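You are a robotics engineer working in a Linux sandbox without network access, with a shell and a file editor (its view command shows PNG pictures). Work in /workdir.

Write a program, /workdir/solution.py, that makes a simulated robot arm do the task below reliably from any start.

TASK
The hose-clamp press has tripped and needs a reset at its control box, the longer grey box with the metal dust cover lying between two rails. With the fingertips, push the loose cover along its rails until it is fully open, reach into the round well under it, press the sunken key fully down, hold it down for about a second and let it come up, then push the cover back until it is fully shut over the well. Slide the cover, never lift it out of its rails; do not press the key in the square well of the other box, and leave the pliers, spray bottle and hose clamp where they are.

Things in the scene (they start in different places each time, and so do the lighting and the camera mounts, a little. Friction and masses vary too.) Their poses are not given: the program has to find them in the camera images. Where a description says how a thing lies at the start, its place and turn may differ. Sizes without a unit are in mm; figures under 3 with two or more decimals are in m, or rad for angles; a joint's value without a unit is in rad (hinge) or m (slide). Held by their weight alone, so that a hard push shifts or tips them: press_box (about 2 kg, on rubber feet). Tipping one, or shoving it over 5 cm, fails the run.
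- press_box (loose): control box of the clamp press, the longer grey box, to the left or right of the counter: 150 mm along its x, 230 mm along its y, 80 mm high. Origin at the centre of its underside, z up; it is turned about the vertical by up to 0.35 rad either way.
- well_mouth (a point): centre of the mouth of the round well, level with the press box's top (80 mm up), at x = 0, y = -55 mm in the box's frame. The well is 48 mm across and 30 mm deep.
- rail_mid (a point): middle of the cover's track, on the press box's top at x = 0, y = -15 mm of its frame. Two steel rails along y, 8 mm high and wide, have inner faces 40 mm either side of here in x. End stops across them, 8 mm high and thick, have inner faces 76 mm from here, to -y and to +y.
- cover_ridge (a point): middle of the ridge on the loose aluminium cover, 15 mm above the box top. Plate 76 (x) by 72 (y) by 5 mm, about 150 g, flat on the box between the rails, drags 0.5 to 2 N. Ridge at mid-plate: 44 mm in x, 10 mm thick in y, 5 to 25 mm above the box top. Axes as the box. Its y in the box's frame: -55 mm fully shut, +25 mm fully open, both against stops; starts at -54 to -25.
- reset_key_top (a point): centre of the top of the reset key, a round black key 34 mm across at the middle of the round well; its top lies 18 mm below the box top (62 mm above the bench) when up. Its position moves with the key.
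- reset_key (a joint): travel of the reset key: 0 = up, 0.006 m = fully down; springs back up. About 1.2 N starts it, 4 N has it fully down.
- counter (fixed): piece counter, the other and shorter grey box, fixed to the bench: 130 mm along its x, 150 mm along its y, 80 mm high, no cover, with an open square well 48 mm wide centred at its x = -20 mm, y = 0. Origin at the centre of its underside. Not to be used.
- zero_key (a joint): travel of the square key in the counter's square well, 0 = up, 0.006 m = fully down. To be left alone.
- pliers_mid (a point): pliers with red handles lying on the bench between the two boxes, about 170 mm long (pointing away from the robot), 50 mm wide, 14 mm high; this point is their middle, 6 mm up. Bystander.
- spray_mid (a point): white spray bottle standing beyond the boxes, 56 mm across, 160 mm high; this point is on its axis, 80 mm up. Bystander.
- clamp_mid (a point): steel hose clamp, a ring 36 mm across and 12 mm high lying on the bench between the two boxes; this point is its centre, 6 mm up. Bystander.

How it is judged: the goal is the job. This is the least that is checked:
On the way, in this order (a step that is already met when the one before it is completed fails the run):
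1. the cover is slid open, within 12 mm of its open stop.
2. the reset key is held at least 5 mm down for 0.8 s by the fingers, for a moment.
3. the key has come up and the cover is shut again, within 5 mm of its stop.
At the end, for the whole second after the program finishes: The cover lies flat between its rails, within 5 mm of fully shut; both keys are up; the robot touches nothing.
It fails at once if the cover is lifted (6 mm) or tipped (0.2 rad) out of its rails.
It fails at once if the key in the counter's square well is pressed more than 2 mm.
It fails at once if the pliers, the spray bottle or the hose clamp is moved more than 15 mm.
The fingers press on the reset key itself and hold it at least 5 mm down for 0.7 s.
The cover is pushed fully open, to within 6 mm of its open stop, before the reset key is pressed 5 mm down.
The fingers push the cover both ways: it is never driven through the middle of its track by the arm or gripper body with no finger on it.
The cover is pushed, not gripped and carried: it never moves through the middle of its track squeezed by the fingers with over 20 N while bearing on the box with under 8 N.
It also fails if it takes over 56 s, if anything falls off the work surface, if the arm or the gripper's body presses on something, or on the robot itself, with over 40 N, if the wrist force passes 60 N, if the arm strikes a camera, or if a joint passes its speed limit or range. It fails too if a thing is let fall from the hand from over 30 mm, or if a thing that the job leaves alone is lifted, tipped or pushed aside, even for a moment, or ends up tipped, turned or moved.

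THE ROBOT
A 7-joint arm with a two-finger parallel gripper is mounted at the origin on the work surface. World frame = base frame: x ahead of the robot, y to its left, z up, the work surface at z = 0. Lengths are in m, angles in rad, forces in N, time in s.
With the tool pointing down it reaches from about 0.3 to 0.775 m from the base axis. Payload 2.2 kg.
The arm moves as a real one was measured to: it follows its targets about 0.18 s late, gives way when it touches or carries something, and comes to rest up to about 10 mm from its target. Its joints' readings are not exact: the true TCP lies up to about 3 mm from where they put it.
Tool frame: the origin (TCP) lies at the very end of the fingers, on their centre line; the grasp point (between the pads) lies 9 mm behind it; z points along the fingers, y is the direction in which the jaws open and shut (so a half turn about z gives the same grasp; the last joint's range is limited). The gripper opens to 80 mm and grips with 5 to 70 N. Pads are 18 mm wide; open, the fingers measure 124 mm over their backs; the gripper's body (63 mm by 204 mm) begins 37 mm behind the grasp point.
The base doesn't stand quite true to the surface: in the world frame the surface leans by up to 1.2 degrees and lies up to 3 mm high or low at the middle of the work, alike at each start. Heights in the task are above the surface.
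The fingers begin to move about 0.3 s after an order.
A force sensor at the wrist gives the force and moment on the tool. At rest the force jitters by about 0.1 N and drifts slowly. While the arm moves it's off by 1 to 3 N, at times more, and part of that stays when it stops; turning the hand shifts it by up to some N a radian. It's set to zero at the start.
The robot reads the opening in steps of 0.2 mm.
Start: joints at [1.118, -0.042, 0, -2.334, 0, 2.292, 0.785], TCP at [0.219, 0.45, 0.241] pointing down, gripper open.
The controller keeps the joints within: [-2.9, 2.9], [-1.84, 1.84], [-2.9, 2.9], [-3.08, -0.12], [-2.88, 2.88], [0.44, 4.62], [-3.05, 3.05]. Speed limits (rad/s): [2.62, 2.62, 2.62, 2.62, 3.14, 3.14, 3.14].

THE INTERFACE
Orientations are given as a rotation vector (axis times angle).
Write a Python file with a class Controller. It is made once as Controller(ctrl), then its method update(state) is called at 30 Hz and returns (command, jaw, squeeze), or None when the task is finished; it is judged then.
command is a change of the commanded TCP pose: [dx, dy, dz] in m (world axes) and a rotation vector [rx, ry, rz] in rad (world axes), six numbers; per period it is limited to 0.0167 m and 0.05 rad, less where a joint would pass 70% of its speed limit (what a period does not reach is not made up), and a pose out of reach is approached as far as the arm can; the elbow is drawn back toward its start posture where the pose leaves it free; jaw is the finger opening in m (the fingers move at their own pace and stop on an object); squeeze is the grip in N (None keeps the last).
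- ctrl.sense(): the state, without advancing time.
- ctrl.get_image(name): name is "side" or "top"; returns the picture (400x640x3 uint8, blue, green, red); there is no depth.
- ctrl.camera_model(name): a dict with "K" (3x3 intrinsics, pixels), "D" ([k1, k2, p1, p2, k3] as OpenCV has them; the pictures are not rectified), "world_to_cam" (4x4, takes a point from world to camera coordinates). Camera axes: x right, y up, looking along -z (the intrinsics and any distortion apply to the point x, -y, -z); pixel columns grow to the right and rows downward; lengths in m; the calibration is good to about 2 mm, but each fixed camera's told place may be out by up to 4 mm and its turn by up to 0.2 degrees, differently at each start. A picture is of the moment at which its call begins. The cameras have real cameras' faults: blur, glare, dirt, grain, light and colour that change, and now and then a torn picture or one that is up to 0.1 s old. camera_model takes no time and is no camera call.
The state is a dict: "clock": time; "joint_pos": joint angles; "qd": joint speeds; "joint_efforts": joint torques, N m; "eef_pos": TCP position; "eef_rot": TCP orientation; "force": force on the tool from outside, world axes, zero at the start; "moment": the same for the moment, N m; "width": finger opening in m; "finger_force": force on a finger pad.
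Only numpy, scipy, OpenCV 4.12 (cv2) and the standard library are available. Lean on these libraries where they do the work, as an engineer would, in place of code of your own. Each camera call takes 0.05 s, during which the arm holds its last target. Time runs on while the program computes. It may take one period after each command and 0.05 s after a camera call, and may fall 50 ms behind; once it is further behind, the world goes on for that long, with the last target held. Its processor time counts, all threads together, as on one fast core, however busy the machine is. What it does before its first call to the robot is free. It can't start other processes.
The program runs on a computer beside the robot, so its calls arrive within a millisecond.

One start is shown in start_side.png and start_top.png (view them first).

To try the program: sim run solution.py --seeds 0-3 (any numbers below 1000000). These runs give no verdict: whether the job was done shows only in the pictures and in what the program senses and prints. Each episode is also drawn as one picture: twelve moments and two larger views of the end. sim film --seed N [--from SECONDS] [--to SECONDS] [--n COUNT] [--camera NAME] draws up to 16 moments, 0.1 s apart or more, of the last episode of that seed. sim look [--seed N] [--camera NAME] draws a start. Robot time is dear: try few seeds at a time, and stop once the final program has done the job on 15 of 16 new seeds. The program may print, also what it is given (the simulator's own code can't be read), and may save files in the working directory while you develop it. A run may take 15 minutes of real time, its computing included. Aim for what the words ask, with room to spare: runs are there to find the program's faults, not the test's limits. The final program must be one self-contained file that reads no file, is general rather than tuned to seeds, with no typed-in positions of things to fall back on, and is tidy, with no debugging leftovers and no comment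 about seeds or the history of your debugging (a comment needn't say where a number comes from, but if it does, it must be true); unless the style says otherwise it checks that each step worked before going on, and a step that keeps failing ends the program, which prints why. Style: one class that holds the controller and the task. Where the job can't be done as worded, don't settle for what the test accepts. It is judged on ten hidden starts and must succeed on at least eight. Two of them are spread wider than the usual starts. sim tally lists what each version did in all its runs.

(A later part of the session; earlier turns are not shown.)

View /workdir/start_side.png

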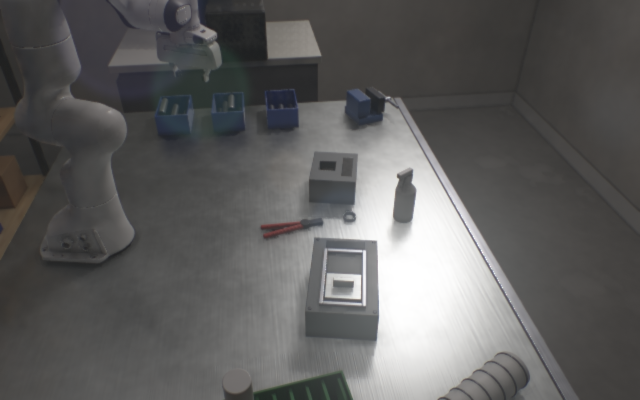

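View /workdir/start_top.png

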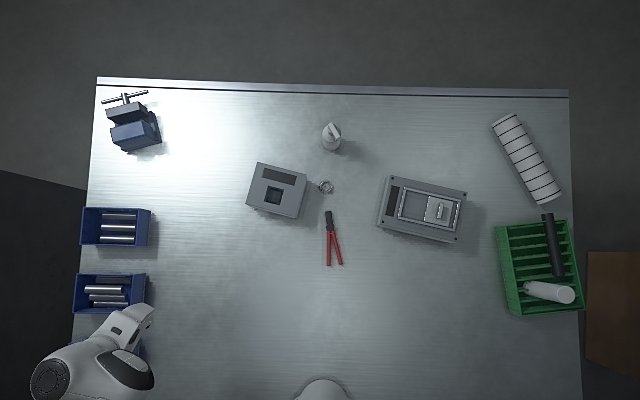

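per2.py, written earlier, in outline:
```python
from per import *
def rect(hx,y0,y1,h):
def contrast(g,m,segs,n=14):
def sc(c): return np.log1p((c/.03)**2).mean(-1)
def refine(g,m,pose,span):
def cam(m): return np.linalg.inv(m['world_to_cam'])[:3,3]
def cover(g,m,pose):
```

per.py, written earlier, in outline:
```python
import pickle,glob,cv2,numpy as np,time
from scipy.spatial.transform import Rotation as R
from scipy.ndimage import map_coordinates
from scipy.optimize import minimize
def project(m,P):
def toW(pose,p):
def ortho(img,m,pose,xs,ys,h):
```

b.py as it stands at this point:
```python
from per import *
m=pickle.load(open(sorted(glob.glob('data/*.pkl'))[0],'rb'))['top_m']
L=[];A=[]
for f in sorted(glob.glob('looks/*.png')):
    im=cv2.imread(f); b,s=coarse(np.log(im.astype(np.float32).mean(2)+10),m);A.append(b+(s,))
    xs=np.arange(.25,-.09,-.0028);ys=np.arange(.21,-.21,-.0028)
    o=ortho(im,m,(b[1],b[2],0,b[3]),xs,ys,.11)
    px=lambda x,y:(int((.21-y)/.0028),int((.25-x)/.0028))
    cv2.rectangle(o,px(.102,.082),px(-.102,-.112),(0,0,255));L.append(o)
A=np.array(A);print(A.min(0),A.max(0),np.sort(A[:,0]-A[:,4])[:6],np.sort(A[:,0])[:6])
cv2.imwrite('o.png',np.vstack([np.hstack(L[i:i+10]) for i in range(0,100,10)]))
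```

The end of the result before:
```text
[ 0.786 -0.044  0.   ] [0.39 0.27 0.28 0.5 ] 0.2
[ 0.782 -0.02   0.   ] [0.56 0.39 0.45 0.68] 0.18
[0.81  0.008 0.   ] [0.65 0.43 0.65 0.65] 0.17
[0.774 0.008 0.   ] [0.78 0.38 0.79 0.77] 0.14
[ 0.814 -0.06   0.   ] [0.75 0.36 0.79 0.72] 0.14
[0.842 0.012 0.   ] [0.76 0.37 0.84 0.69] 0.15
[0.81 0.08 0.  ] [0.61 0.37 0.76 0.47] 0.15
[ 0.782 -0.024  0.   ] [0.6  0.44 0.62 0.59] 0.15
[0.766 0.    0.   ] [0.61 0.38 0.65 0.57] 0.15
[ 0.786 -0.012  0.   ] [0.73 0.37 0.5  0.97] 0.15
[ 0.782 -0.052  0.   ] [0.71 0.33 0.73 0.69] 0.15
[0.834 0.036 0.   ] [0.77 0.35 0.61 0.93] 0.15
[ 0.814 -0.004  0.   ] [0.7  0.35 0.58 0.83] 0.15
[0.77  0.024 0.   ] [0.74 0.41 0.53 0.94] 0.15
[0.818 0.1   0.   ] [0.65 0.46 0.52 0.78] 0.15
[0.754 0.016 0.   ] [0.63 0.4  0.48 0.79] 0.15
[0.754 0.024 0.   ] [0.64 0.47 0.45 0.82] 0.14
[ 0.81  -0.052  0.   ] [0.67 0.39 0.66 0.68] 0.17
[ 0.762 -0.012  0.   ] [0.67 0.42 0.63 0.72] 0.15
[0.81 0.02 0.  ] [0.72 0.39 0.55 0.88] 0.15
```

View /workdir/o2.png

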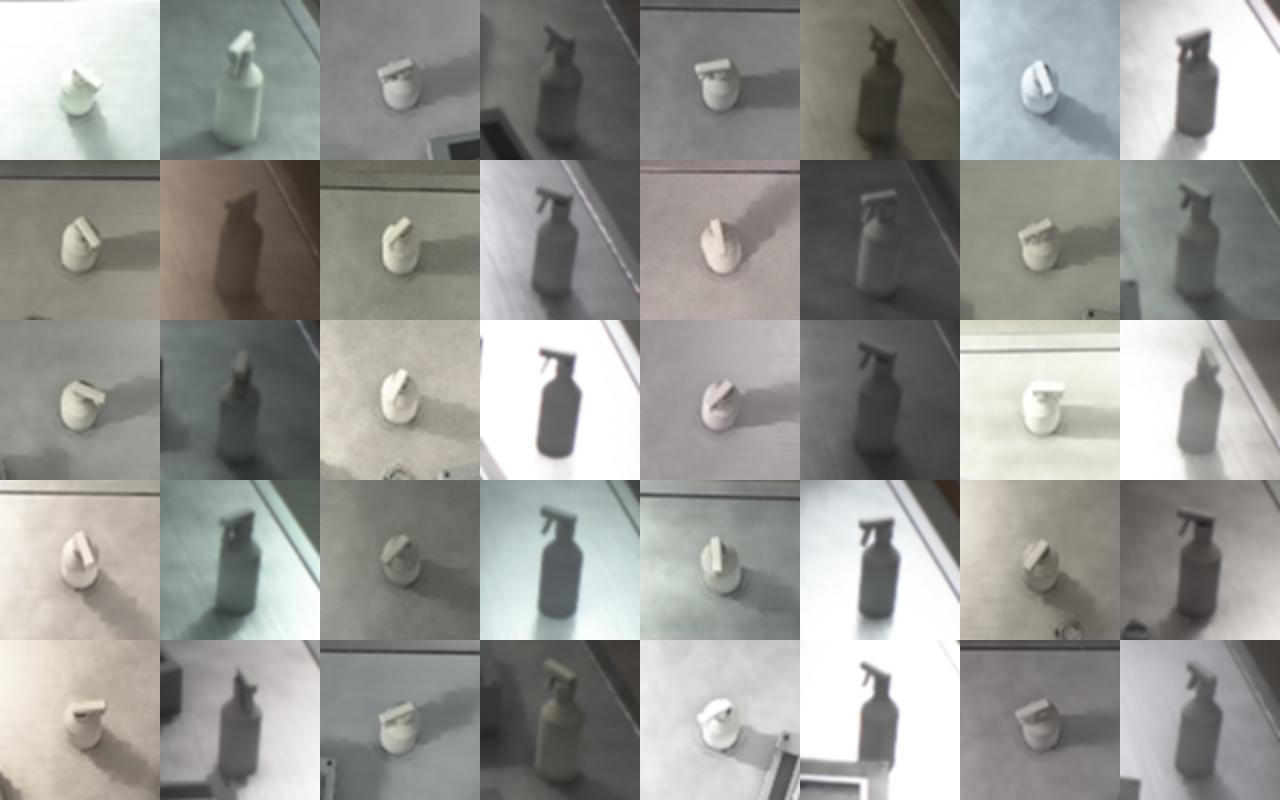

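```bash
cd /workdir; cat > solution.py <<'E'
"""Reset the hose-clamp press: slide its cover open, hold the key down, slide the cover shut.

The cameras place the press box to a few millimetres and find the spray bottle, which the
gripper's body must clear. Touch gives the rest: the height of the box top, the cover's stops,
the sides of the well and the end of the key's travel.

"Box coordinates" have the box's axes and their origin at the centre of its top. Units: m, rad, N, s.
"""
from collections import deque

import cv2
import numpy as np
from scipy.ndimage import map_coordinates
from scipy.optimize import minimize
from scipy.spatial.transform import Rotation

DT = 1 / 30
X, Y, Z = np.eye(3)

# The press box, in box coordinates. Rectangles are (half width in x, least y, greatest y, height).
BOX_HEIGHT = 0.080
BOX_RECTANGLES = [(0.075, -0.115, 0.115, 0.0), (0.048, -0.099, 0.069, 0.008), (0.040, -0.091, 0.061, 0.008)]
PLATE = (0.038, -0.036, 0.036, 0.005)
RIDGE = (0.022, -0.005, 0.005, 0.025)
COVER_SHUT, COVER_OPEN = -0.055, 0.025
WELL_Y = -0.055
KEY_UP, KEY_DOWN = -0.018, -0.024
BARE_TRACK_Y = 0.038            # between the open stop and a cover that has not been opened yet

BOTTLE_RADIUS, BOTTLE_SHOULDER, NOZZLE_REACH = 0.028, 0.100, 0.036

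# The hand. Its "turn" is the angle from the box's x axis to the line on which the jaws move.
BODY_HALF = np.array([0.102, 0.0315])
FINGER_HALF = 0.009
PUSH_TURNS = (0.0, -np.pi / 2)
PRESS_TURNS = (0.0, 0.3, -0.3, 0.6, -0.6)      # turned further, the body would land on the ridge
BOTTLE_GAP = 0.020

TURN_HEIGHT, HOP_HEIGHT, PUSH_HEIGHT = 0.065, 0.040, 0.013
STANDOFF = 0.026                # from the ridge's middle to the fingers' as they come down beside it
ARM_LAG = 6                     # periods
TOUCH_FORCE, STOP_FORCE, KEY_FORCE, ABORT_FORCE = 4.0, 6.0, 8.0, 30.0
HOLD_TIME = 1.1
ATTEMPTS = 3


class Controller:
    """The task is one generator, `_task`, which yields a command in each period."""

    def __init__(self, ctrl):
        self.ctrl = ctrl
        self.cameras = {name: ctrl.camera_model(name) for name in ("top", "side")}
        self.state = ctrl.sense()
        self.home = np.array(self.state["eef_pos"])
        self.goal = self.home.copy()            # where the TCP is meant to be
        self.sent = self.home.copy()            # the sum of all commands
        self.trim = np.zeros(3)                 # added to the goal against the arm's sag and friction
        self.past_goals = deque([self.home.copy()], maxlen=ARM_LAG)
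        self.forces = deque([np.zeros(3)], maxlen=3)
        self.rot = Rotation.from_rotvec(self.state["eef_rot"])
        self.box = None                         # x, y, z, yaw of the box coordinates in the world
        self.steps = self._task()

    def update(self, state):
        self.state = state
        self.forces.append(np.array(state["force"]))
        command = next(self.steps, None)
        return None if command is None else (command, 0.0, 20.0)

    # ---------------------------------------------------------------- the task

    def _task(self):
        yield from self._survey()
        yield from self._travel([0, BARE_TRACK_Y, TURN_HEIGHT], self.push_turn)
        yield from self._feel_top()
        yield from self._slide_cover(+1)
        yield from self._press_key()
        yield from self._slide_cover(-1)
        yield from self._rise(0.15)

    def _survey(self):
        yield self._command()
        pictures = {name: self._picture(name) for name in self.cameras}
        rough, score = self._search_box(pictures["top"])
        top = self._fit_box(pictures["top"], "top", rough, (0.002, 0.002))
        side = self._fit_box(pictures["side"], "side", top, (0.016, 0.030))
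        self.box = top.copy()
        self.box[0] = (top[0] + side[0]) / 2
        self.box[3] = (top[3] + side[3]) / 2
        self.cover = self._find_cover(pictures["top"], top)
        bottle = self._to_box(self._find_bottle(pictures))
        reach = np.linspace(COVER_SHUT - STANDOFF, COVER_OPEN + STANDOFF, 14)
        self.push_turn = self._clear_turn(bottle, PUSH_TURNS, reach)
        self.press_turn = self._clear_turn(bottle, PRESS_TURNS, [WELL_Y])
        print("box", self.box, top, side, self.cover, bottle, self.push_turn, self.press_turn)

    def _feel_top(self):
        yield from self._move([0, BARE_TRACK_Y, 0.014], 0.12)
        yield from self._settle()
        hit = yield from self._push(-Z, 0.035, 0.012, TOUCH_FORCE)
        print("top", hit, self._tip())
        self.box[2] += self._tip()[2]
        yield from self._release(-Z)

    def _slide_cover(self, way):
        stop = COVER_OPEN if way > 0 else COVER_SHUT
        start = self.cover - way * STANDOFF
        yield from self._hop([0, start], self.push_turn)
        yield from self._move([0, start, PUSH_HEIGHT], 0.06)
        yield from self._settle()
        end = stop - way * (RIDGE[2] + FINGER_HALF)
        hit = yield from self._push(way * Y, abs(end - start) - 0.012, 0.04, 2 * STOP_FORCE)
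        hit = yield from self._push(way * Y, 0.04, 0.012, STOP_FORCE, tare=False)
        print("stop", hit, self._tip(), self._tip()[1] - end)
        self.box[:3] = self._to_world(self.box, (self._tip()[1] - end) * Y)
        self.cover = stop
        yield from self._release(way * Y)

    def _press_key(self):
        yield from self._hop([0, WELL_Y], self.press_turn)
        yield from self._move([0, WELL_Y, 0.006], 0.08)
        yield from self._settle()
        yield from self._move([0, WELL_Y, -0.010], 0.03)
        walls = []
        for d in (X, -X, Y, -Y):
            yield from self._move([0, WELL_Y, -0.010], 0.03)
            yield from self._settle()
            hit = yield from self._push(d, 0.03, 0.012, TOUCH_FORCE)
            print("wall", hit, self._tip() - WELL_Y * Y)
            walls.append(self._tip())
            yield from self._release(d)
        self.box[:3] = self._to_world(self.box, (walls[0][0] + walls[1][0]) / 2 * X)
        yield from self._move([0, WELL_Y, -0.010], 0.03)
        yield from self._settle()
        hit = yield from self._push(-Z, 0.04, 0.012, KEY_FORCE)
        print("key", hit, self._tip())
        for _ in range(round(HOLD_TIME / DT)):
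            yield self._command(trim=False)
        print("key", hit, self._tip(), self._force())
        yield from self._release(-Z)

    @staticmethod
    def _clear_turn(bottle, turns, track):
        """The first turn that keeps the gripper's body well off the bottle, or else the best one."""
        offsets = bottle - np.outer(track, Y)
        gaps = []
        for turn in turns:
            in_hand = Rotation.from_euler("z", -turn).apply(offsets)[:, :2]
            outside = np.maximum(np.abs(in_hand) - BODY_HALF, 0)
            gaps.append(min(np.linalg.norm(outside, axis=1).min() - NOZZLE_REACH, BOTTLE_GAP))
        return turns[int(np.argmax(gaps))]

    # ---------------------------------------------------------------- motion (box coordinates)

    def _tip(self):
        return self._to_box(self.state["eef_pos"])

    def _force(self):
        return np.mean(self.forces, axis=0)

    def _axis(self, direction):
        return Rotation.from_euler("z", self.box[3]).apply(direction)

    def _command(self, rot=None, trim=True, untrimmed=None):
        """One period's command towards `self.goal`, integrating the arm's error into the trim."""
        if trim:
            error = self.past_goals[0] - self.state["eef_pos"]
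            if untrimmed is not None:
                error -= untrimmed * (error @ untrimmed)
            self.trim = np.clip(self.trim + 2.0 * DT * error, -0.02, 0.02)
        self.past_goals.append(self.goal.copy())
        step = self.goal + self.trim - self.sent
        step *= min(1, 0.016 / max(np.linalg.norm(step), 1e-9))
        self.sent += step
        turn = np.zeros(3)
        if rot is not None:
            turn, self.rot = (rot * self.rot.inv()).as_rotvec(), rot
        return np.concatenate([step, turn])

    def _move(self, point, speed, turn=None, trim=True):
        start, end, rot = self.goal.copy(), self._to_world(self.box, np.array(point)), self.rot
        swing = np.zeros(3)
        if turn is not None:
            wanted = Rotation.from_euler("xz", [np.pi, self.box[3] + turn + np.pi / 2])
            swing = (wanted * rot.inv()).as_rotvec()
        duration = max(np.linalg.norm(end - start) / speed, np.linalg.norm(swing) / 0.8, 0.3)
        for t in np.linspace(0, 1, round(duration / DT) + 1)[1:]:
            share = t * t * (3 - 2 * t)
            self.goal = start + share * (end - start)
            yield self._command(Rotation.from_rotvec(share * swing) * rot, trim)

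    def _settle(self, tolerance=0.001, timeout=1.5):
        for period in range(round(timeout / DT)):
            yield self._command()
            if period >= ARM_LAG and np.linalg.norm(self.goal - self.state["eef_pos"]) < tolerance:
                return

    def _travel(self, point, turn):
        yield from self._move([point[0], point[1], self._tip()[2]], 0.25, turn, trim=False)
        yield from self._move(point, 0.15)

    def _rise(self, height):
        here = self._to_box(self.goal)
        yield from self._move([here[0], here[1], height], 0.10)

    def _hop(self, place, turn):
        height = HOP_HEIGHT if self.push_turn == self.press_turn else TURN_HEIGHT
        yield from self._rise(height)
        yield from self._move([*place, height], 0.12, turn)

    def _push(self, direction, distance, speed, limit, tare=True):
        axis = self._axis(direction)
        if tare:
            self.tare = self._force()
        for _ in range(round(distance / speed / DT)):
            if (self.tare - self._force()) @ axis > limit:
                return True
            self.goal = self.goal + axis * speed * DT
            yield self._command(untrimmed=axis)
        return False

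    def _release(self, direction):
        axis = self._axis(direction)
        ahead = (self.goal - self.state["eef_pos"]) @ axis
        yield from self._move(self._to_box(self.goal - axis * (ahead + 0.007)), 0.04, trim=False)
        for _ in range(ARM_LAG):
            yield self._command(trim=False)

    # ---------------------------------------------------------------- geometry

    @staticmethod
    def _to_world(pose, points):
        return points @ Rotation.from_euler("z", pose[3]).as_matrix().T + pose[:3]

    def _to_box(self, point):
        return Rotation.from_euler("z", -self.box[3]).apply(point - self.box[:3])

    @staticmethod
    def _edges(*rectangles):
        """The sides of the rectangles as pairs of points; sides 0 and 2 of each run along x."""
        corners = np.array([[[-x, y0, z], [x, y0, z], [x, y1, z], [-x, y1, z]] for x, y0, y1, z in rectangles])
        return np.stack([corners, np.roll(corners, -1, axis=1)], axis=2).reshape(-1, 2, 3)

    def _project(self, name, points):
        model = self.cameras[name]
        to_camera = np.diag([1.0, -1.0, -1.0]) @ np.asarray(model["world_to_cam"])[:3]
        pixels, _ = cv2.projectPoints(points.reshape(-1, 3), cv2.Rodrigues(to_camera[:, :3])[0], to_camera[:, 3],
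                                      np.asarray(model["K"]), np.asarray(model["D"]))
        return pixels.reshape(points.shape[:-1] + (2,))

    # ---------------------------------------------------------------- vision

    def _picture(self, name):
        """Log brightness of the median of several pictures, which is rid of grain and torn frames."""
        median = np.median([self.ctrl.get_image(name) for _ in range(5)], axis=0)
        return cv2.GaussianBlur(np.log(median.mean(axis=2) + 10).astype(np.float32), (0, 0), 0.6)

    @staticmethod
    def _edge_field(picture, faint):
        """Edge direction as a doubled angle, so that light-to-dark and dark-to-light count alike."""
        picture = cv2.GaussianBlur(picture, (0, 0), 0.6)
        gx, gy = cv2.Sobel(picture, -1, 1, 0) / 8, cv2.Sobel(picture, -1, 0, 1) / 8
        return np.dstack([gx * gx - gy * gy, 2 * gx * gy]) / (gx * gx + gy * gy + faint ** 2)[..., None]

    def _contrast(self, picture, name, edges):
        """How well sets of world edges, shaped (..., edge, 2, 3), lie on brightness steps."""
        start, end = np.moveaxis(self._project(name, edges)[..., None, :], -3, 0)
        along = end - start
        across = 0.7 * along[..., ::-1] * [1, -1] / np.linalg.norm(along, axis=-1, keepdims=True)
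        points = start + np.linspace(0.08, 0.92, 24)[:, None] * along
        left, right = (map_coordinates(picture, [p[..., 1], p[..., 0]], order=1, mode="nearest")
                       for p in (points + across, points - across))
        return np.log1p(((left - right).mean(axis=-1) / 0.03) ** 2).mean(axis=-1)

    def _search_box(self, picture):
        """Match the outline of box and rails over a plan view of the bench: (pose, score up to 1)."""
        cell, half = 0.002, 80
        xs, ys = np.arange(0.20, 0.92, cell), np.arange(-0.58, 0.58, cell)
        grid = np.dstack([*np.meshgrid(xs, ys), np.full((len(ys), len(xs)), BOX_HEIGHT + 0.004)])
        plan = cv2.remap(picture, self._project("top", grid).astype(np.float32), None, cv2.INTER_CUBIC,
                         borderMode=cv2.BORDER_REPLICATE)
        field = self._edge_field(plan, 0.015)
        best_score, best_pose = -np.inf, None
        for yaw in np.arange(-0.64, 0.65, 0.04):
            template = np.zeros((2 * half + 1, 2 * half + 1, 2), np.float32)
            for start, end in self._to_world([0, 0, 0, yaw], self._edges(*BOX_RECTANGLES))[..., :2] / cell + half:
                angle = 2 * np.arctan2(*(end - start)[::-1])
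                cv2.line(template, np.rint(start).astype(int), np.rint(end).astype(int),
                         (-np.cos(angle), -np.sin(angle)))
            match = cv2.matchTemplate(field, template, cv2.TM_CCORR) / np.linalg.norm(template, axis=2).sum()
            _, score, _, (column, row) = cv2.minMaxLoc(match)
            if score > best_score:
                best_score, best_pose = score, np.array([xs[column + half], ys[row + half], BOX_HEIGHT, yaw])
        return best_pose, best_score

    def _fit_box(self, picture, name, guess, spans):
        """Refine x, y and yaw in one camera, starting within `spans` (x, y) of the guess."""
        edges = self._edges(*BOX_RECTANGLES)
        xs, ys = (np.arange(-span, span + 0.001, 0.002) for span in spans)
        shifts = np.array([[x, y, 0] for x in xs for y in ys])
        scores = self._contrast(picture, name, self._to_world(guess, edges) + shifts[:, None, None])
        start = guess[[0, 1, 3]] + shifts[scores.argmax()]

        def pose(free):
            return np.insert(free, 2, guess[2])

        simplex = start + np.vstack([np.zeros(3), np.diag([0.0015, 0.0015, 0.015])])
        fit = minimize(lambda free: -self._contrast(picture, name, self._to_world(pose(free), edges)), start,
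                       method="Nelder-Mead", options={"initial_simplex": simplex, "xatol": 1e-4, "fatol": 1e-3})
        return pose(fit.x)

    def _find_cover(self, picture, pose):
        """The cover's y on the box, from the top camera's picture and its own fit of the box."""
        ys = np.arange(COVER_SHUT - 0.002, COVER_OPEN + 0.002, 0.0005)
        edges = np.vstack([self._edges(PLATE)[::2], self._edges(RIDGE)])
        scores = self._contrast(picture, "top", self._to_world(pose, edges + ys[:, None, None, None] * Y))
        return ys[scores.argmax()]

    def _find_bottle(self, pictures):
        """The foot of the upright cylinder whose outline agrees best with both pictures."""
        feet = np.array([[x, y, 0] for x in np.arange(0.55, 0.93, 0.005) for y in np.arange(-0.3, 0.3, 0.005)])
        # The outline, by angle from the direction of the camera and height: one side, foot, other side.
        angles = np.pi / 2 * np.r_[np.linspace(-1.6, -1, 4), [-1] * 5, np.linspace(-1, 1, 9), [1] * 5,
                                   np.linspace(1, 1.6, 4)]
        heights = BOTTLE_SHOULDER * np.r_[[1] * 3, np.linspace(1, 0, 7), [0] * 7, np.linspace(0, 1, 7), [1] * 3]
        total = np.zeros(len(feet))
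        for name, picture in pictures.items():
            view = np.linalg.inv(self.cameras[name]["world_to_cam"])[:3, 3] - feet
            around = np.arctan2(view[:, 1], view[:, 0])[:, None] + angles
            outline = np.dstack([BOTTLE_RADIUS * np.cos(around), BOTTLE_RADIUS * np.sin(around),
                                 np.broadcast_to(heights, around.shape)])
            pixels = self._project(name, feet[:, None] + outline).astype(np.float32)
            steps = np.diff(pixels, axis=1)
            field = cv2.remap(self._edge_field(picture, 0.012), pixels[:, :-1] + steps / 2, None, cv2.INTER_LINEAR)
            doubled = 2 * np.arctan2(steps[..., 1], steps[..., 0])
            agreement = -field[..., 0] * np.cos(doubled) - field[..., 1] * np.sin(doubled)
            total += np.average(agreement, axis=1, weights=np.linalg.norm(steps, axis=2))
        return feet[total.argmax()]
E
cat > mk.sh <<'E'
#!/bin/bash
# builds dev.py = solution.py + logging
cat solution.py > dev.py
cat >> dev.py <<'P'

import pickle, time, os
np.set_printoptions(precision=4, suppress=True, linewidth=200)
Base = Controller
class Controller(Base):
    def __init__(s, c):
        super().__init__(c); s.log=[]; s.name='/workdir/logs/%d_%d.pkl'%(time.time()*1000%1e9,os.getpid())
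    def update(s, st):
        r = super().update(st)
        g=s.steps; names=[]
        while g is not None: names.append(g.__name__); g=g.gi_yieldfrom
        s.log.append(dict(st, goal=s.goal.copy(), sent=s.sent.copy(), box=None if s.box is None else s.box.copy(), ph='/'.join(names[1:]), rot=s.rot.as_rotvec()))
        if r is None: pickle.dump(s.log, open(s.name,'wb')); print(s.name)
        return r
P
E
chmod +x mk.sh; mkdir -p logs; cat > off.py <<'E'
import pickle,glob,numpy as np,time
from solution import *
np.set_printoptions(precision=4, suppress=True, linewidth=200)
class C:
    def __init__(s,d): s.d=d;s.i=0
    def sense(s): return s.d['st']
    def camera_model(s,n): return s.d[n+'_m']
    def get_image(s,n): s.i+=1; return s.d[n][s.i%5]
for f in sorted(glob.glob('data/*.pkl')):
    c=Controller(C(pickle.load(open(f,'rb'))));t=time.process_time();list(c._survey());print('   ',round(time.process_time()-t,2))
E
python3 off.py
```

```text
box [ 0.4698 -0.094   0.08    0.3214] [ 0.4688 -0.094   0.08    0.316 ] [ 0.4708 -0.1032  0.08    0.3269] -0.03199999999999998 [ 0.3145 -0.0531 -0.08  ] 0.0 0.0
    0.97
box [ 0.6231  0.2404  0.08   -0.3392] [ 0.6239  0.2404  0.08   -0.3337] [ 0.6222  0.2417  0.08   -0.3447] -0.02199999999999997 [ 0.2346 -0.1934 -0.08  ] 0.0 0.0
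    0.89
box [ 0.5902 -0.2441  0.08    0.0594] [ 0.5908 -0.2441  0.08    0.0623] [ 0.5897 -0.2406  0.08    0.0565] -0.04249999999999999 [ 0.2342  0.2356 -0.08  ] 0.0 0.0
    0.95
box [ 0.4149 -0.2119  0.08   -0.1507] [ 0.4138 -0.2119  0.08   -0.1525] [ 0.4159 -0.2073  0.08   -0.1488] -0.03449999999999998 [ 0.3178  0.2727 -0.08  ] 0.0 0.0
    0.89
box [ 0.5743  0.1456  0.08   -0.2911] [ 0.5739  0.1456  0.08   -0.2958] [ 0.5747  0.1432  0.08   -0.2864] -0.027999999999999976 [ 0.2896 -0.1279 -0.08  ] 0.0 0.0
    0.9
box [ 0.4618  0.1099  0.08   -0.2818] [ 0.4621  0.1099  0.08   -0.2837] [ 0.4615  0.1085  0.08   -0.28  ] -0.037499999999999985 [ 0.3911  0.0092 -0.08  ] 0.0 0.0
    0.95
box [ 0.4906  0.1884  0.08   -0.0796] [ 0.4893  0.1884  0.08   -0.0802] [ 0.4919  0.185   0.08   -0.079 ] -0.052 [ 0.3271 -0.0826 -0.08  ] 0.0 0.0
    0.93
box [ 0.5863 -0.1923  0.08   -0.1865] [ 0.587  -0.1923  0.08   -0.1864] [ 0.5855 -0.1852  0.08   -0.1866] -0.04499999999999999 [ 0.1594  0.2003 -0.08  ] 0.0 0.0
    0.95
box [0.587  0.2182 0.08   0.2035] [0.5879 0.2182 0.08   0.1997] [0.586  0.2037 0.08   0.2074] -0.04699999999999999 [ 0.1303 -0.2497 -0.08  ] 0.0 0.0
    0.8
box [ 0.6182 -0.1974  0.08    0.1971] [ 0.6194 -0.1974  0.08    0.1923] [ 0.6169 -0.1921  0.08    0.2019] -0.039499999999999987 [ 0.2052  0.1501 -0.08  ] 0.0 0.0
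    0.87
box [ 0.5759  0.241   0.08   -0.2488] [ 0.577   0.241   0.08   -0.2475] [ 0.5749  0.2469  0.08   -0.2502] -0.029999999999999978 [ 0.2694 -0.2318 -0.08  ] 0.0 0.0
    0.91
box [ 0.6269  0.121   0.08   -0.326 ] [ 0.6248  0.121   0.08   -0.324 ] [ 0.6291  0.1249  0.08   -0.328 ] -0.04249999999999999 [ 0.2247 -0.0149 -0.08  ] 0.0 0.0
    0.8
box [ 0.5335 -0.2843  0.08   -0.2189] [ 0.5337 -0.2843  0.08   -0.225 ] [ 0.5333 -0.2881  0.08   -0.2128] -0.0525 [ 0.2141  0.3338 -0.08  ] 0.0 0.0
    0.82
box [ 0.549  -0.1366  0.08   -0.1654] [ 0.5513 -0.1366  0.08   -0.1669] [ 0.5466 -0.1328  0.08   -0.164 ] -0.04549999999999999 [ 0.1914  0.1958 -0.08  ] 0.0 0.0
    0.87
box [ 0.5045 -0.3186  0.08    0.2556] [ 0.5042 -0.3186  0.08    0.2548] [ 0.5048 -0.3175  0.08    0.2564] -0.03199999999999998 [ 0.4111  0.3252 -0.08  ] 0.0 0.0
    0.86
box [ 0.5303  0.2901  0.08   -0.315 ] [ 0.5289  0.2901  0.08   -0.3163] [ 0.5316  0.2894  0.08   -0.3137] -0.03149999999999998 [ 0.294  -0.2093 -0.08  ] 0.0 0.0
    0.82
box [ 0.6253 -0.2118  0.08   -0.103 ] [ 0.6206 -0.2118  0.08   -0.0981] [ 0.6301 -0.207   0.08   -0.1078] -0.047999999999999994 [ 0.1047  0.2489 -0.08  ] 0.0 0.0
    0.88
box [ 0.6879  0.1585  0.08   -0.0858] [ 0.6842  0.1585  0.08   -0.0825] [ 0.6915  0.1435  0.08   -0.0891] -0.039499999999999987 [ 0.1396 -0.1972 -0.08  ] 0.0 0.0
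    0.8
box [ 0.644  -0.1918  0.08   -0.2881] [ 0.6437 -0.1918  0.08   -0.2882] [ 0.6442 -0.1841  0.08   -0.288 ] -0.04499999999999999 [ 0.0596  0.2073 -0.08  ] 0.0 0.0
    0.8
box [ 0.5957 -0.1857  0.08   -0.3059] [ 0.5963 -0.1857  0.08   -0.3045] [ 0.595  -0.1844  0.08   -0.3074] -0.026499999999999975 [ 0.1424  0.2607 -0.08  ] 0.0 0.0
    0.91
```

```bash
cd /workdir; cat > av.py <<'E'
from per2 import *
P=pickle.load(open('coarse.pk','rb'));acc=[]
for f,p in zip(sorted(glob.glob('data/*.pkl')),P):
    d=pickle.load(open(f,'rb'));im=np.median(d['top'],0).astype(np.float32);g=np.log(im.mean(2)+10)
    pt,_=refine(cv2.GaussianBlur(g,(0,0),.6),d['top_m'],p,(.002,.002))
    o=ortho(g,d['top_m'],pt,np.arange(-.09,.0901,.0005),np.arange(-.13,.1301,.0005),0.0005);acc.append(o-o.mean())
a=np.mean(acc,0);cv2.imwrite('o.png',cv2.resize(cv2.normalize(a,None,0,255,cv2.NORM_MINMAX).astype(np.uint8),None,fx=2,fy=2))
s=cv2.GaussianBlur(a,(0,0),3)
for sx in(-1,1):
  for sy in(-1,1):
    i,j=180+sx*130,260+sy*210;w=s[i-12:i+13,j-12:j+13];k=np.unravel_index(w.argmin(),w.shape);print((i-12+k[0]-180)/2,(j-12+k[1]-260)/2)
p=np.gradient(a[130:230].mean(0));print((410+p[410:440].argmin()-260)/2,(450+p[450:480].argmax()-260)/2)
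p=np.gradient(a[:,430:460].mean(1));print((60+p[60:120].argmin()-180)/2,(240+p[240:300].argmax()-180)/2)
E
python3 av.py
```

View /workdir/o.png

```text
-65.0 -108.0
-65.5 106.5
67.0 -108.5
67.0 106.5
80.0 105.0
-45.0 45.5
```

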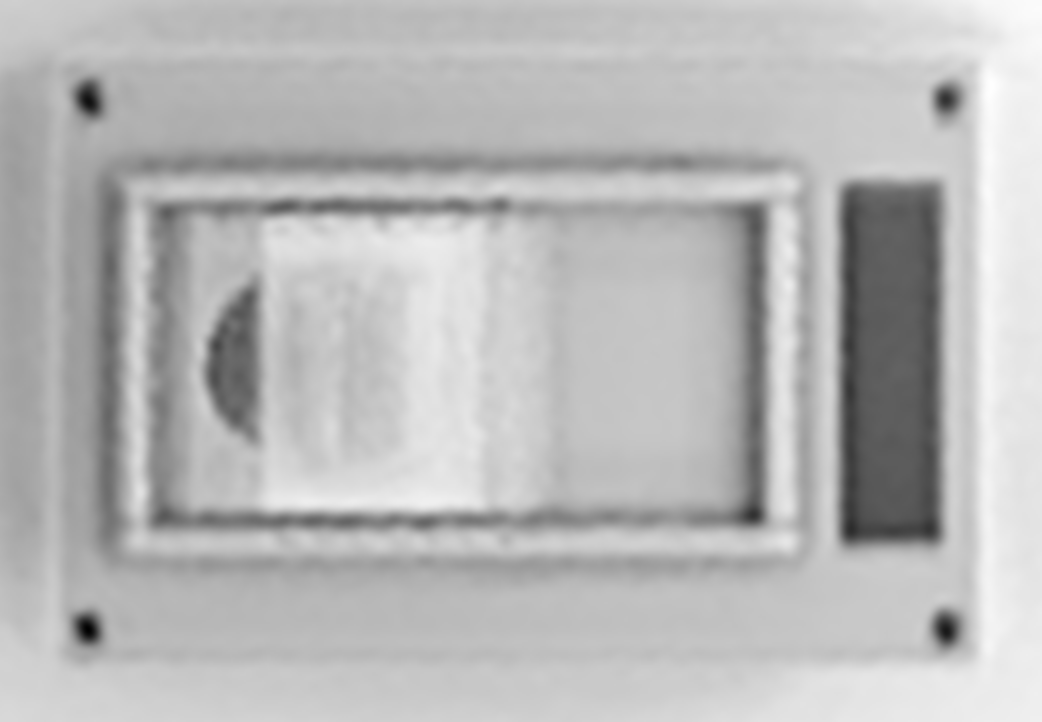

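```bash
cd /workdir; python3 - <<'E'
s=open('solution.py').read()
s=s.replace('''BOX_RECTANGLES = [(0.075, -0.115, 0.115, 0.0), (0.048, -0.099, 0.069, 0.008), (0.040, -0.091, 0.061, 0.008)]
''','''BOX_RECTANGLES = [(0.075, -0.115, 0.115, 0.0),          # the top
                  (0.048, -0.099, 0.069, 0.008),        # rails and stops, outside
                  (0.040, -0.091, 0.061, 0.008),        # rails and stops, inside
                  (0.045, 0.0805, 0.1055, 0.0)]         # the dark label
BOX_SHADES = np.repeat([0, 1, -1, -1], 4)               # inside each edge: 1 lighter, -1 darker, 0 either
''')
s=s.replace('''    def _contrast(self, picture, name, edges):''','''    def _contrast(self, picture, name, edges, shades):''')
s=s.replace('''        left, right = (map_coordinates(picture, [p[..., 1], p[..., 0]], order=1, mode="nearest")
                       for p in (points + across, points - across))
        return np.log1p(((left - right).mean(axis=-1) / 0.03) ** 2).mean(axis=-1)''','''        inside, outside = (map_coordinates(picture, [p[..., 1], p[..., 0]], order=1, mode="nearest")
                           for p in (points + across, points - across))
        steps = (inside - outside).mean(axis=-1)
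        return (np.log1p((steps / 0.03) ** 2) * (steps * shades >= 0)).mean(axis=-1)''')
s=s.replace("shifts[:, None, None])","shifts[:, None, None], BOX_SHADES)")
s=s.replace('''        fit = minimize(lambda free: -self._contrast(picture, name, self._to_world(pose(free), edges)), start,
                       method="Nelder-Mead", options''','''        fit = minimize(lambda free: -self._contrast(picture, name, self._to_world(pose(free), edges), BOX_SHADES),
                       start, method="Nelder-Mead", options''')
s=s.replace("ys[:, None, None, None] * Y))","ys[:, None, None, None] * Y), 1)")
s=s.replace("rough, (0.002, 0.002))","rough, (0.012, 0.012))")
open('solution.py','w').write(s)
E
python3 off.py | grep box; cat > off2.py <<'E'
import pickle,glob,numpy as np
from solution import *
from per import ortho
class C:
    def __init__(s,d): s.d=d
    def sense(s): return s.d['st']
    def camera_model(s,n): return s.d[n+'_m']
    def get_image(s,n): return s.im
k=C(pickle.load(open(sorted(glob.glob('data/*.pkl'))[0],'rb')));c=Controller(k);E=[];L=[];S=[]
for f in sorted(glob.glob('looks/*.png')):
    k.im=cv2.imread(f);g=c._picture('top');r,s=c._search_box(g);p=c._fit_box(g,'top',r,(.012,.012));cv=c._find_cover(g,p);S.append((s,cv))
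    sh=np.array([[x,y,0] for x in np.arange(-.012,.0121,.0005) for y in np.arange(-.012,.0121,.0005)])
    uv=c._project('top',c._to_world(p,np.array([[a*.066,b*.107,0] for a in(-1,1) for b in(-1,1)])+sh[:,None]))
    h=g-cv2.GaussianBlur(g,(0,0),2)
    E.append(sh[map_coordinates(h,[uv[...,1],uv[...,0]],order=1).sum(1).argmin()][:2]*1e3)
    o=ortho(k.im,c.cameras['top'],p,np.arange(-.05,.05,.001),np.arange(-.11,.04,.001),.005)
    for e in(-.036,.036): u=int(round((cv+e+.11)*1e3));cv2.line(o,(u,0),(u,22),(0,0,255))
    L.append(o)
E=np.array(E);print(E.mean(0),E.std(0),abs(E).max(0),np.min(S,0),np.max(S,0))
cv2.imwrite('o.png',np.vstack([np.hstack(L[i:i+10]) for i in range(0,100,10)]))
E
python3 off2.py
```

View /workdir/o.png

```text
box [ 0.4763 -0.092   0.08    0.322 ] [ 0.4747 -0.092   0.08    0.3215] [ 0.478  -0.1013  0.08    0.3225] -0.03199999999999998 [ 0.3077 -0.0531 -0.08  ] 0.0 0.0
box [ 0.6245  0.248   0.08   -0.3429] [ 0.6267  0.248   0.08   -0.3416] [ 0.6222  0.242   0.08   -0.3441] -0.029999999999999978 [ 0.2366 -0.2001 -0.08  ] 0.0 0.0
box [ 0.5895 -0.2446  0.08    0.0594] [ 0.5893 -0.2446  0.08    0.0592] [ 0.5896 -0.2408  0.08    0.0596] -0.04249999999999999 [ 0.235   0.2361 -0.08  ] 0.0 0.0
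box [ 0.4146 -0.2119  0.08   -0.1457] [ 0.4138 -0.2119  0.08   -0.1525] [ 0.4154 -0.2075  0.08   -0.1388] -0.03449999999999998 [ 0.3194  0.2712 -0.08  ] 0.0 0.0
box [ 0.5755  0.1435  0.08   -0.2959] [ 0.5756  0.1435  0.08   -0.2975] [ 0.5754  0.1432  0.08   -0.2944] -0.026499999999999975 [ 0.2884 -0.1248 -0.08  ] 0.0 0.0
box [ 0.463   0.1092  0.08   -0.2865] [ 0.4642  0.1092  0.08   -0.2855] [ 0.4617  0.1088  0.08   -0.2876] -0.036999999999999984 [ 0.3897  0.0114 -0.08  ] 0.0 0.0
box [ 0.4911  0.1883  0.08   -0.091 ] [ 0.4894  0.1883  0.08   -0.0875] [ 0.4928  0.1857  0.08   -0.0946] -0.052 [ 0.3274 -0.0789 -0.08  ] 0.0 0.0
box [ 0.5863 -0.1923  0.08   -0.19  ] [ 0.5871 -0.1923  0.08   -0.1901] [ 0.5856 -0.1853  0.08   -0.1898] -0.04499999999999999 [ 0.1586  0.2008 -0.08  ] 0.0 0.0
box [0.5869 0.2179 0.08   0.2045] [0.588  0.2179 0.08   0.2002] [0.5857 0.2053 0.08   0.2088] -0.04649999999999999 [ 0.1302 -0.2495 -0.08  ] 0.0 0.0
box [ 0.621  -0.1964  0.08    0.1977] [ 0.6251 -0.1964  0.08    0.193 ] [ 0.6169 -0.1922  0.08    0.2024] -0.039499999999999987 [ 0.2023  0.1496 -0.08  ] 0.0 0.0
box [ 0.576   0.2407  0.08   -0.2483] [ 0.577   0.2407  0.08   -0.2478] [ 0.575   0.2473  0.08   -0.2489] -0.029999999999999978 [ 0.2692 -0.2317 -0.08  ] 0.0 0.0
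box [ 0.627   0.121   0.08   -0.3285] [ 0.6248  0.121   0.08   -0.3255] [ 0.6293  0.1253  0.08   -0.3315] -0.04199999999999999 [ 0.2246 -0.0143 -0.08  ] 0.0 0.0
box [ 0.5373 -0.2857  0.08   -0.2196] [ 0.5394 -0.2857  0.08   -0.2272] [ 0.5351 -0.2795  0.08   -0.2121] -0.0525 [ 0.2099  0.3345 -0.08  ] 0.0 0.0
box [ 0.549  -0.1367  0.08   -0.167 ] [ 0.5514 -0.1367  0.08   -0.1678] [ 0.5466 -0.1331  0.08   -0.1662] -0.04549999999999999 [ 0.1911  0.1962 -0.08  ] 0.0 0.0
box [ 0.5045 -0.3185  0.08    0.2583] [ 0.5042 -0.3185  0.08    0.2559] [ 0.5048 -0.3179  0.08    0.2607] -0.03199999999999998 [ 0.412  0.324 -0.08 ] 0.0 0.0
box [ 0.5306  0.2973  0.08   -0.3165] [ 0.5304  0.2973  0.08   -0.3188] [ 0.5308  0.2873  0.08   -0.3142] -0.03099999999999998 [ 0.2963 -0.2158 -0.08  ] 0.0 0.0
box [ 0.6283 -0.2125  0.08   -0.1047] [ 0.6269 -0.2125  0.08   -0.1082] [ 0.6298 -0.207   0.08   -0.1012] -0.047999999999999994 [ 0.1011  0.2494 -0.08  ] 0.0 0.0
box [ 0.6904  0.1656  0.08   -0.0773] [ 0.6888  0.1656  0.08   -0.0843] [ 0.6921  0.1574  0.08   -0.0703] -0.04649999999999999 [ 0.1358 -0.2057 -0.08  ] 0.0 0.0
box [ 0.644  -0.1922  0.08   -0.2909] [ 0.6437 -0.1922  0.08   -0.2924] [ 0.6444 -0.1839  0.08   -0.2895] -0.04499999999999999 [ 0.0588  0.2078 -0.08  ] 0.0 0.0
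box [ 0.5956 -0.1857  0.08   -0.3052] [ 0.5963 -0.1857  0.08   -0.3051] [ 0.595  -0.1844  0.08   -0.3053] -0.026499999999999975 [ 0.1427  0.2606 -0.08  ] 0.0 0.0
[ 0.335 -0.875] [0.95408333 0.97819988] [2.  4.5] [ 0.56446171 -0.055     ] [ 0.87498844 -0.025     ]
```

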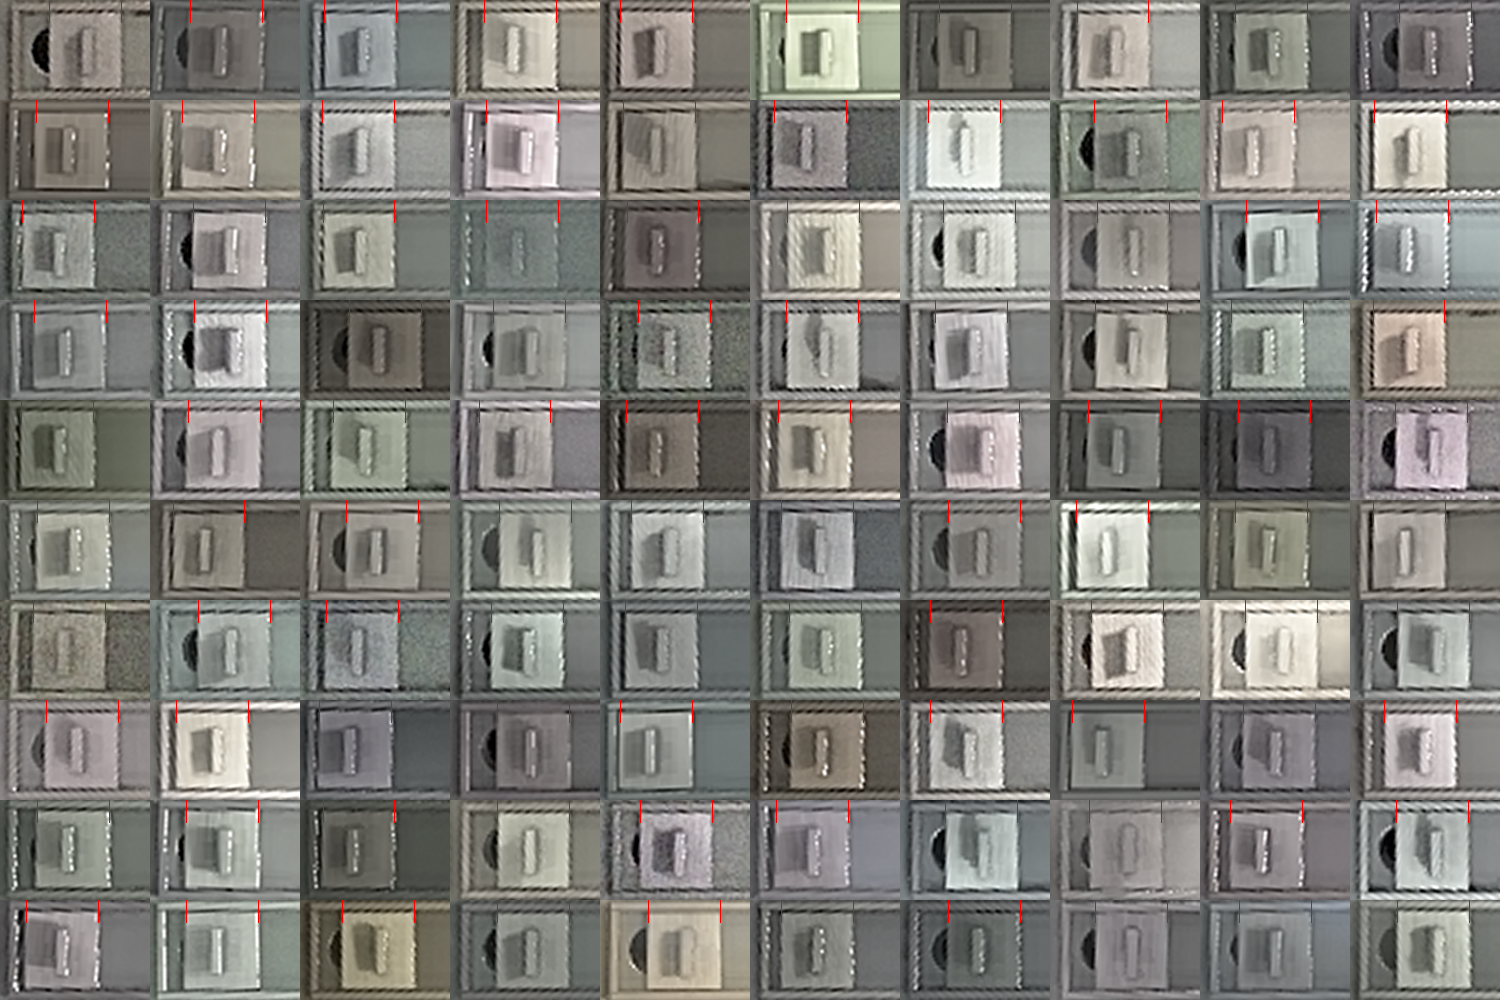

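```bash
cd /workdir; cat > off3.py <<'E'
import pickle,glob,numpy as np
from solution import *
from per import ortho
class C:
    def __init__(s,d): s.d=d;s.i=0
    def sense(s): return s.d['st']
    def camera_model(s,n): return s.d[n+'_m']
    def get_image(s,n): s.i+=1; return s.d[n][s.i%5]
L=[]
for i,f in enumerate(sorted(glob.glob('data/*.pkl'))):
    k=C(pickle.load(open(f,'rb')));c=Controller(k)
    g=c._picture('top');r,s=c._search_box(g);p=c._fit_box(g,'top',r,(.012,.012));g2=c._picture('side');p2=c._fit_box(g2,'side',p,(.016,.03));out=[]
    for n,g,p in(('top',g,p),('side',g2,p2)):
        sh=np.array([[x,y,0] for x in np.arange(-.012,.0121,.0005) for y in np.arange(-.012,.0121,.0005)])
        uv=c._project(n,c._to_world(p,np.array([[a*.066,b*.107,0] for a in(-1,1) for b in(-1,1)])+sh[:,None]))
        h=g-cv2.GaussianBlur(g,(0,0),2)
        out.append(np.round(sh[map_coordinates(h,[uv[...,1],uv[...,0]],order=1).sum(1).argmin()][:2]*1e3,1))
        if i in(0,9,11,17):
            o=cv2.cvtColor(cv2.normalize(ortho(g,c.cameras[n],p,np.arange(-.09,.09,.0007),np.arange(-.13,.13,.0007),.004),None,0,255,cv2.NORM_MINMAX).astype(np.uint8),cv2.COLOR_GRAY2BGR)
            for e in c._edges(*BOX_RECTANGLES):
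                for q in np.linspace(e[0],e[1],12): cv2.circle(o,(int(round((q[1]+.13)/.0007)),int(round((q[0]+.09)/.0007))),1,(0,0,255))
            L.append(o)
    print(i,out)
cv2.imwrite('o.png',np.vstack([np.hstack(L[0::2]),np.hstack(L[1::2])]))
E
python3 off3.py
```

View /workdir/o.png

```text
0 [array([-1., -2.]), array([-1.,  2.])]
1 [array([1.5, 0.5]), array([ -1., -10.])]
2 [array([ 0., -2.]), array([2. , 0.5])]
3 [array([-0.5, -1. ]), array([-1.5,  0. ])]
4 [array([1. , 0.5]), array([ -2., -12.])]
5 [array([ 0., -1.]), array([  7.5, -12. ])]
6 [array([1., 0.]), array([ 0.5, -0.5])]
7 [array([ 1., -1.]), array([1.5, 0. ])]
8 [array([2., 0.]), array([ 0., -6.])]
9 [array([-1., -1.]), array([-0.5, -0.5])]
10 [array([1., 0.]), array([ -2., -12.])]
11 [array([0.5, 0.5]), array([ -1.5, -12. ])]
12 [array([ 0. , -0.5]), array([0. , 0.5])]
13 [array([ 1., -1.]), array([-0.5, -1. ])]
14 [array([ 0. , -0.5]), array([ 0. , -0.5])]
15 [array([ 0. , -0.5]), array([-1. ,  2.5])]
16 [array([ 0. , -0.5]), array([-1.5,  1. ])]
17 [array([ 1. , -0.5]), array([-2. , -2.5])]
18 [array([ 0. , -1.5]), array([ 0., -1.])]
19 [array([ 0.5, -1. ]), array([0.5, 0.5])]
```

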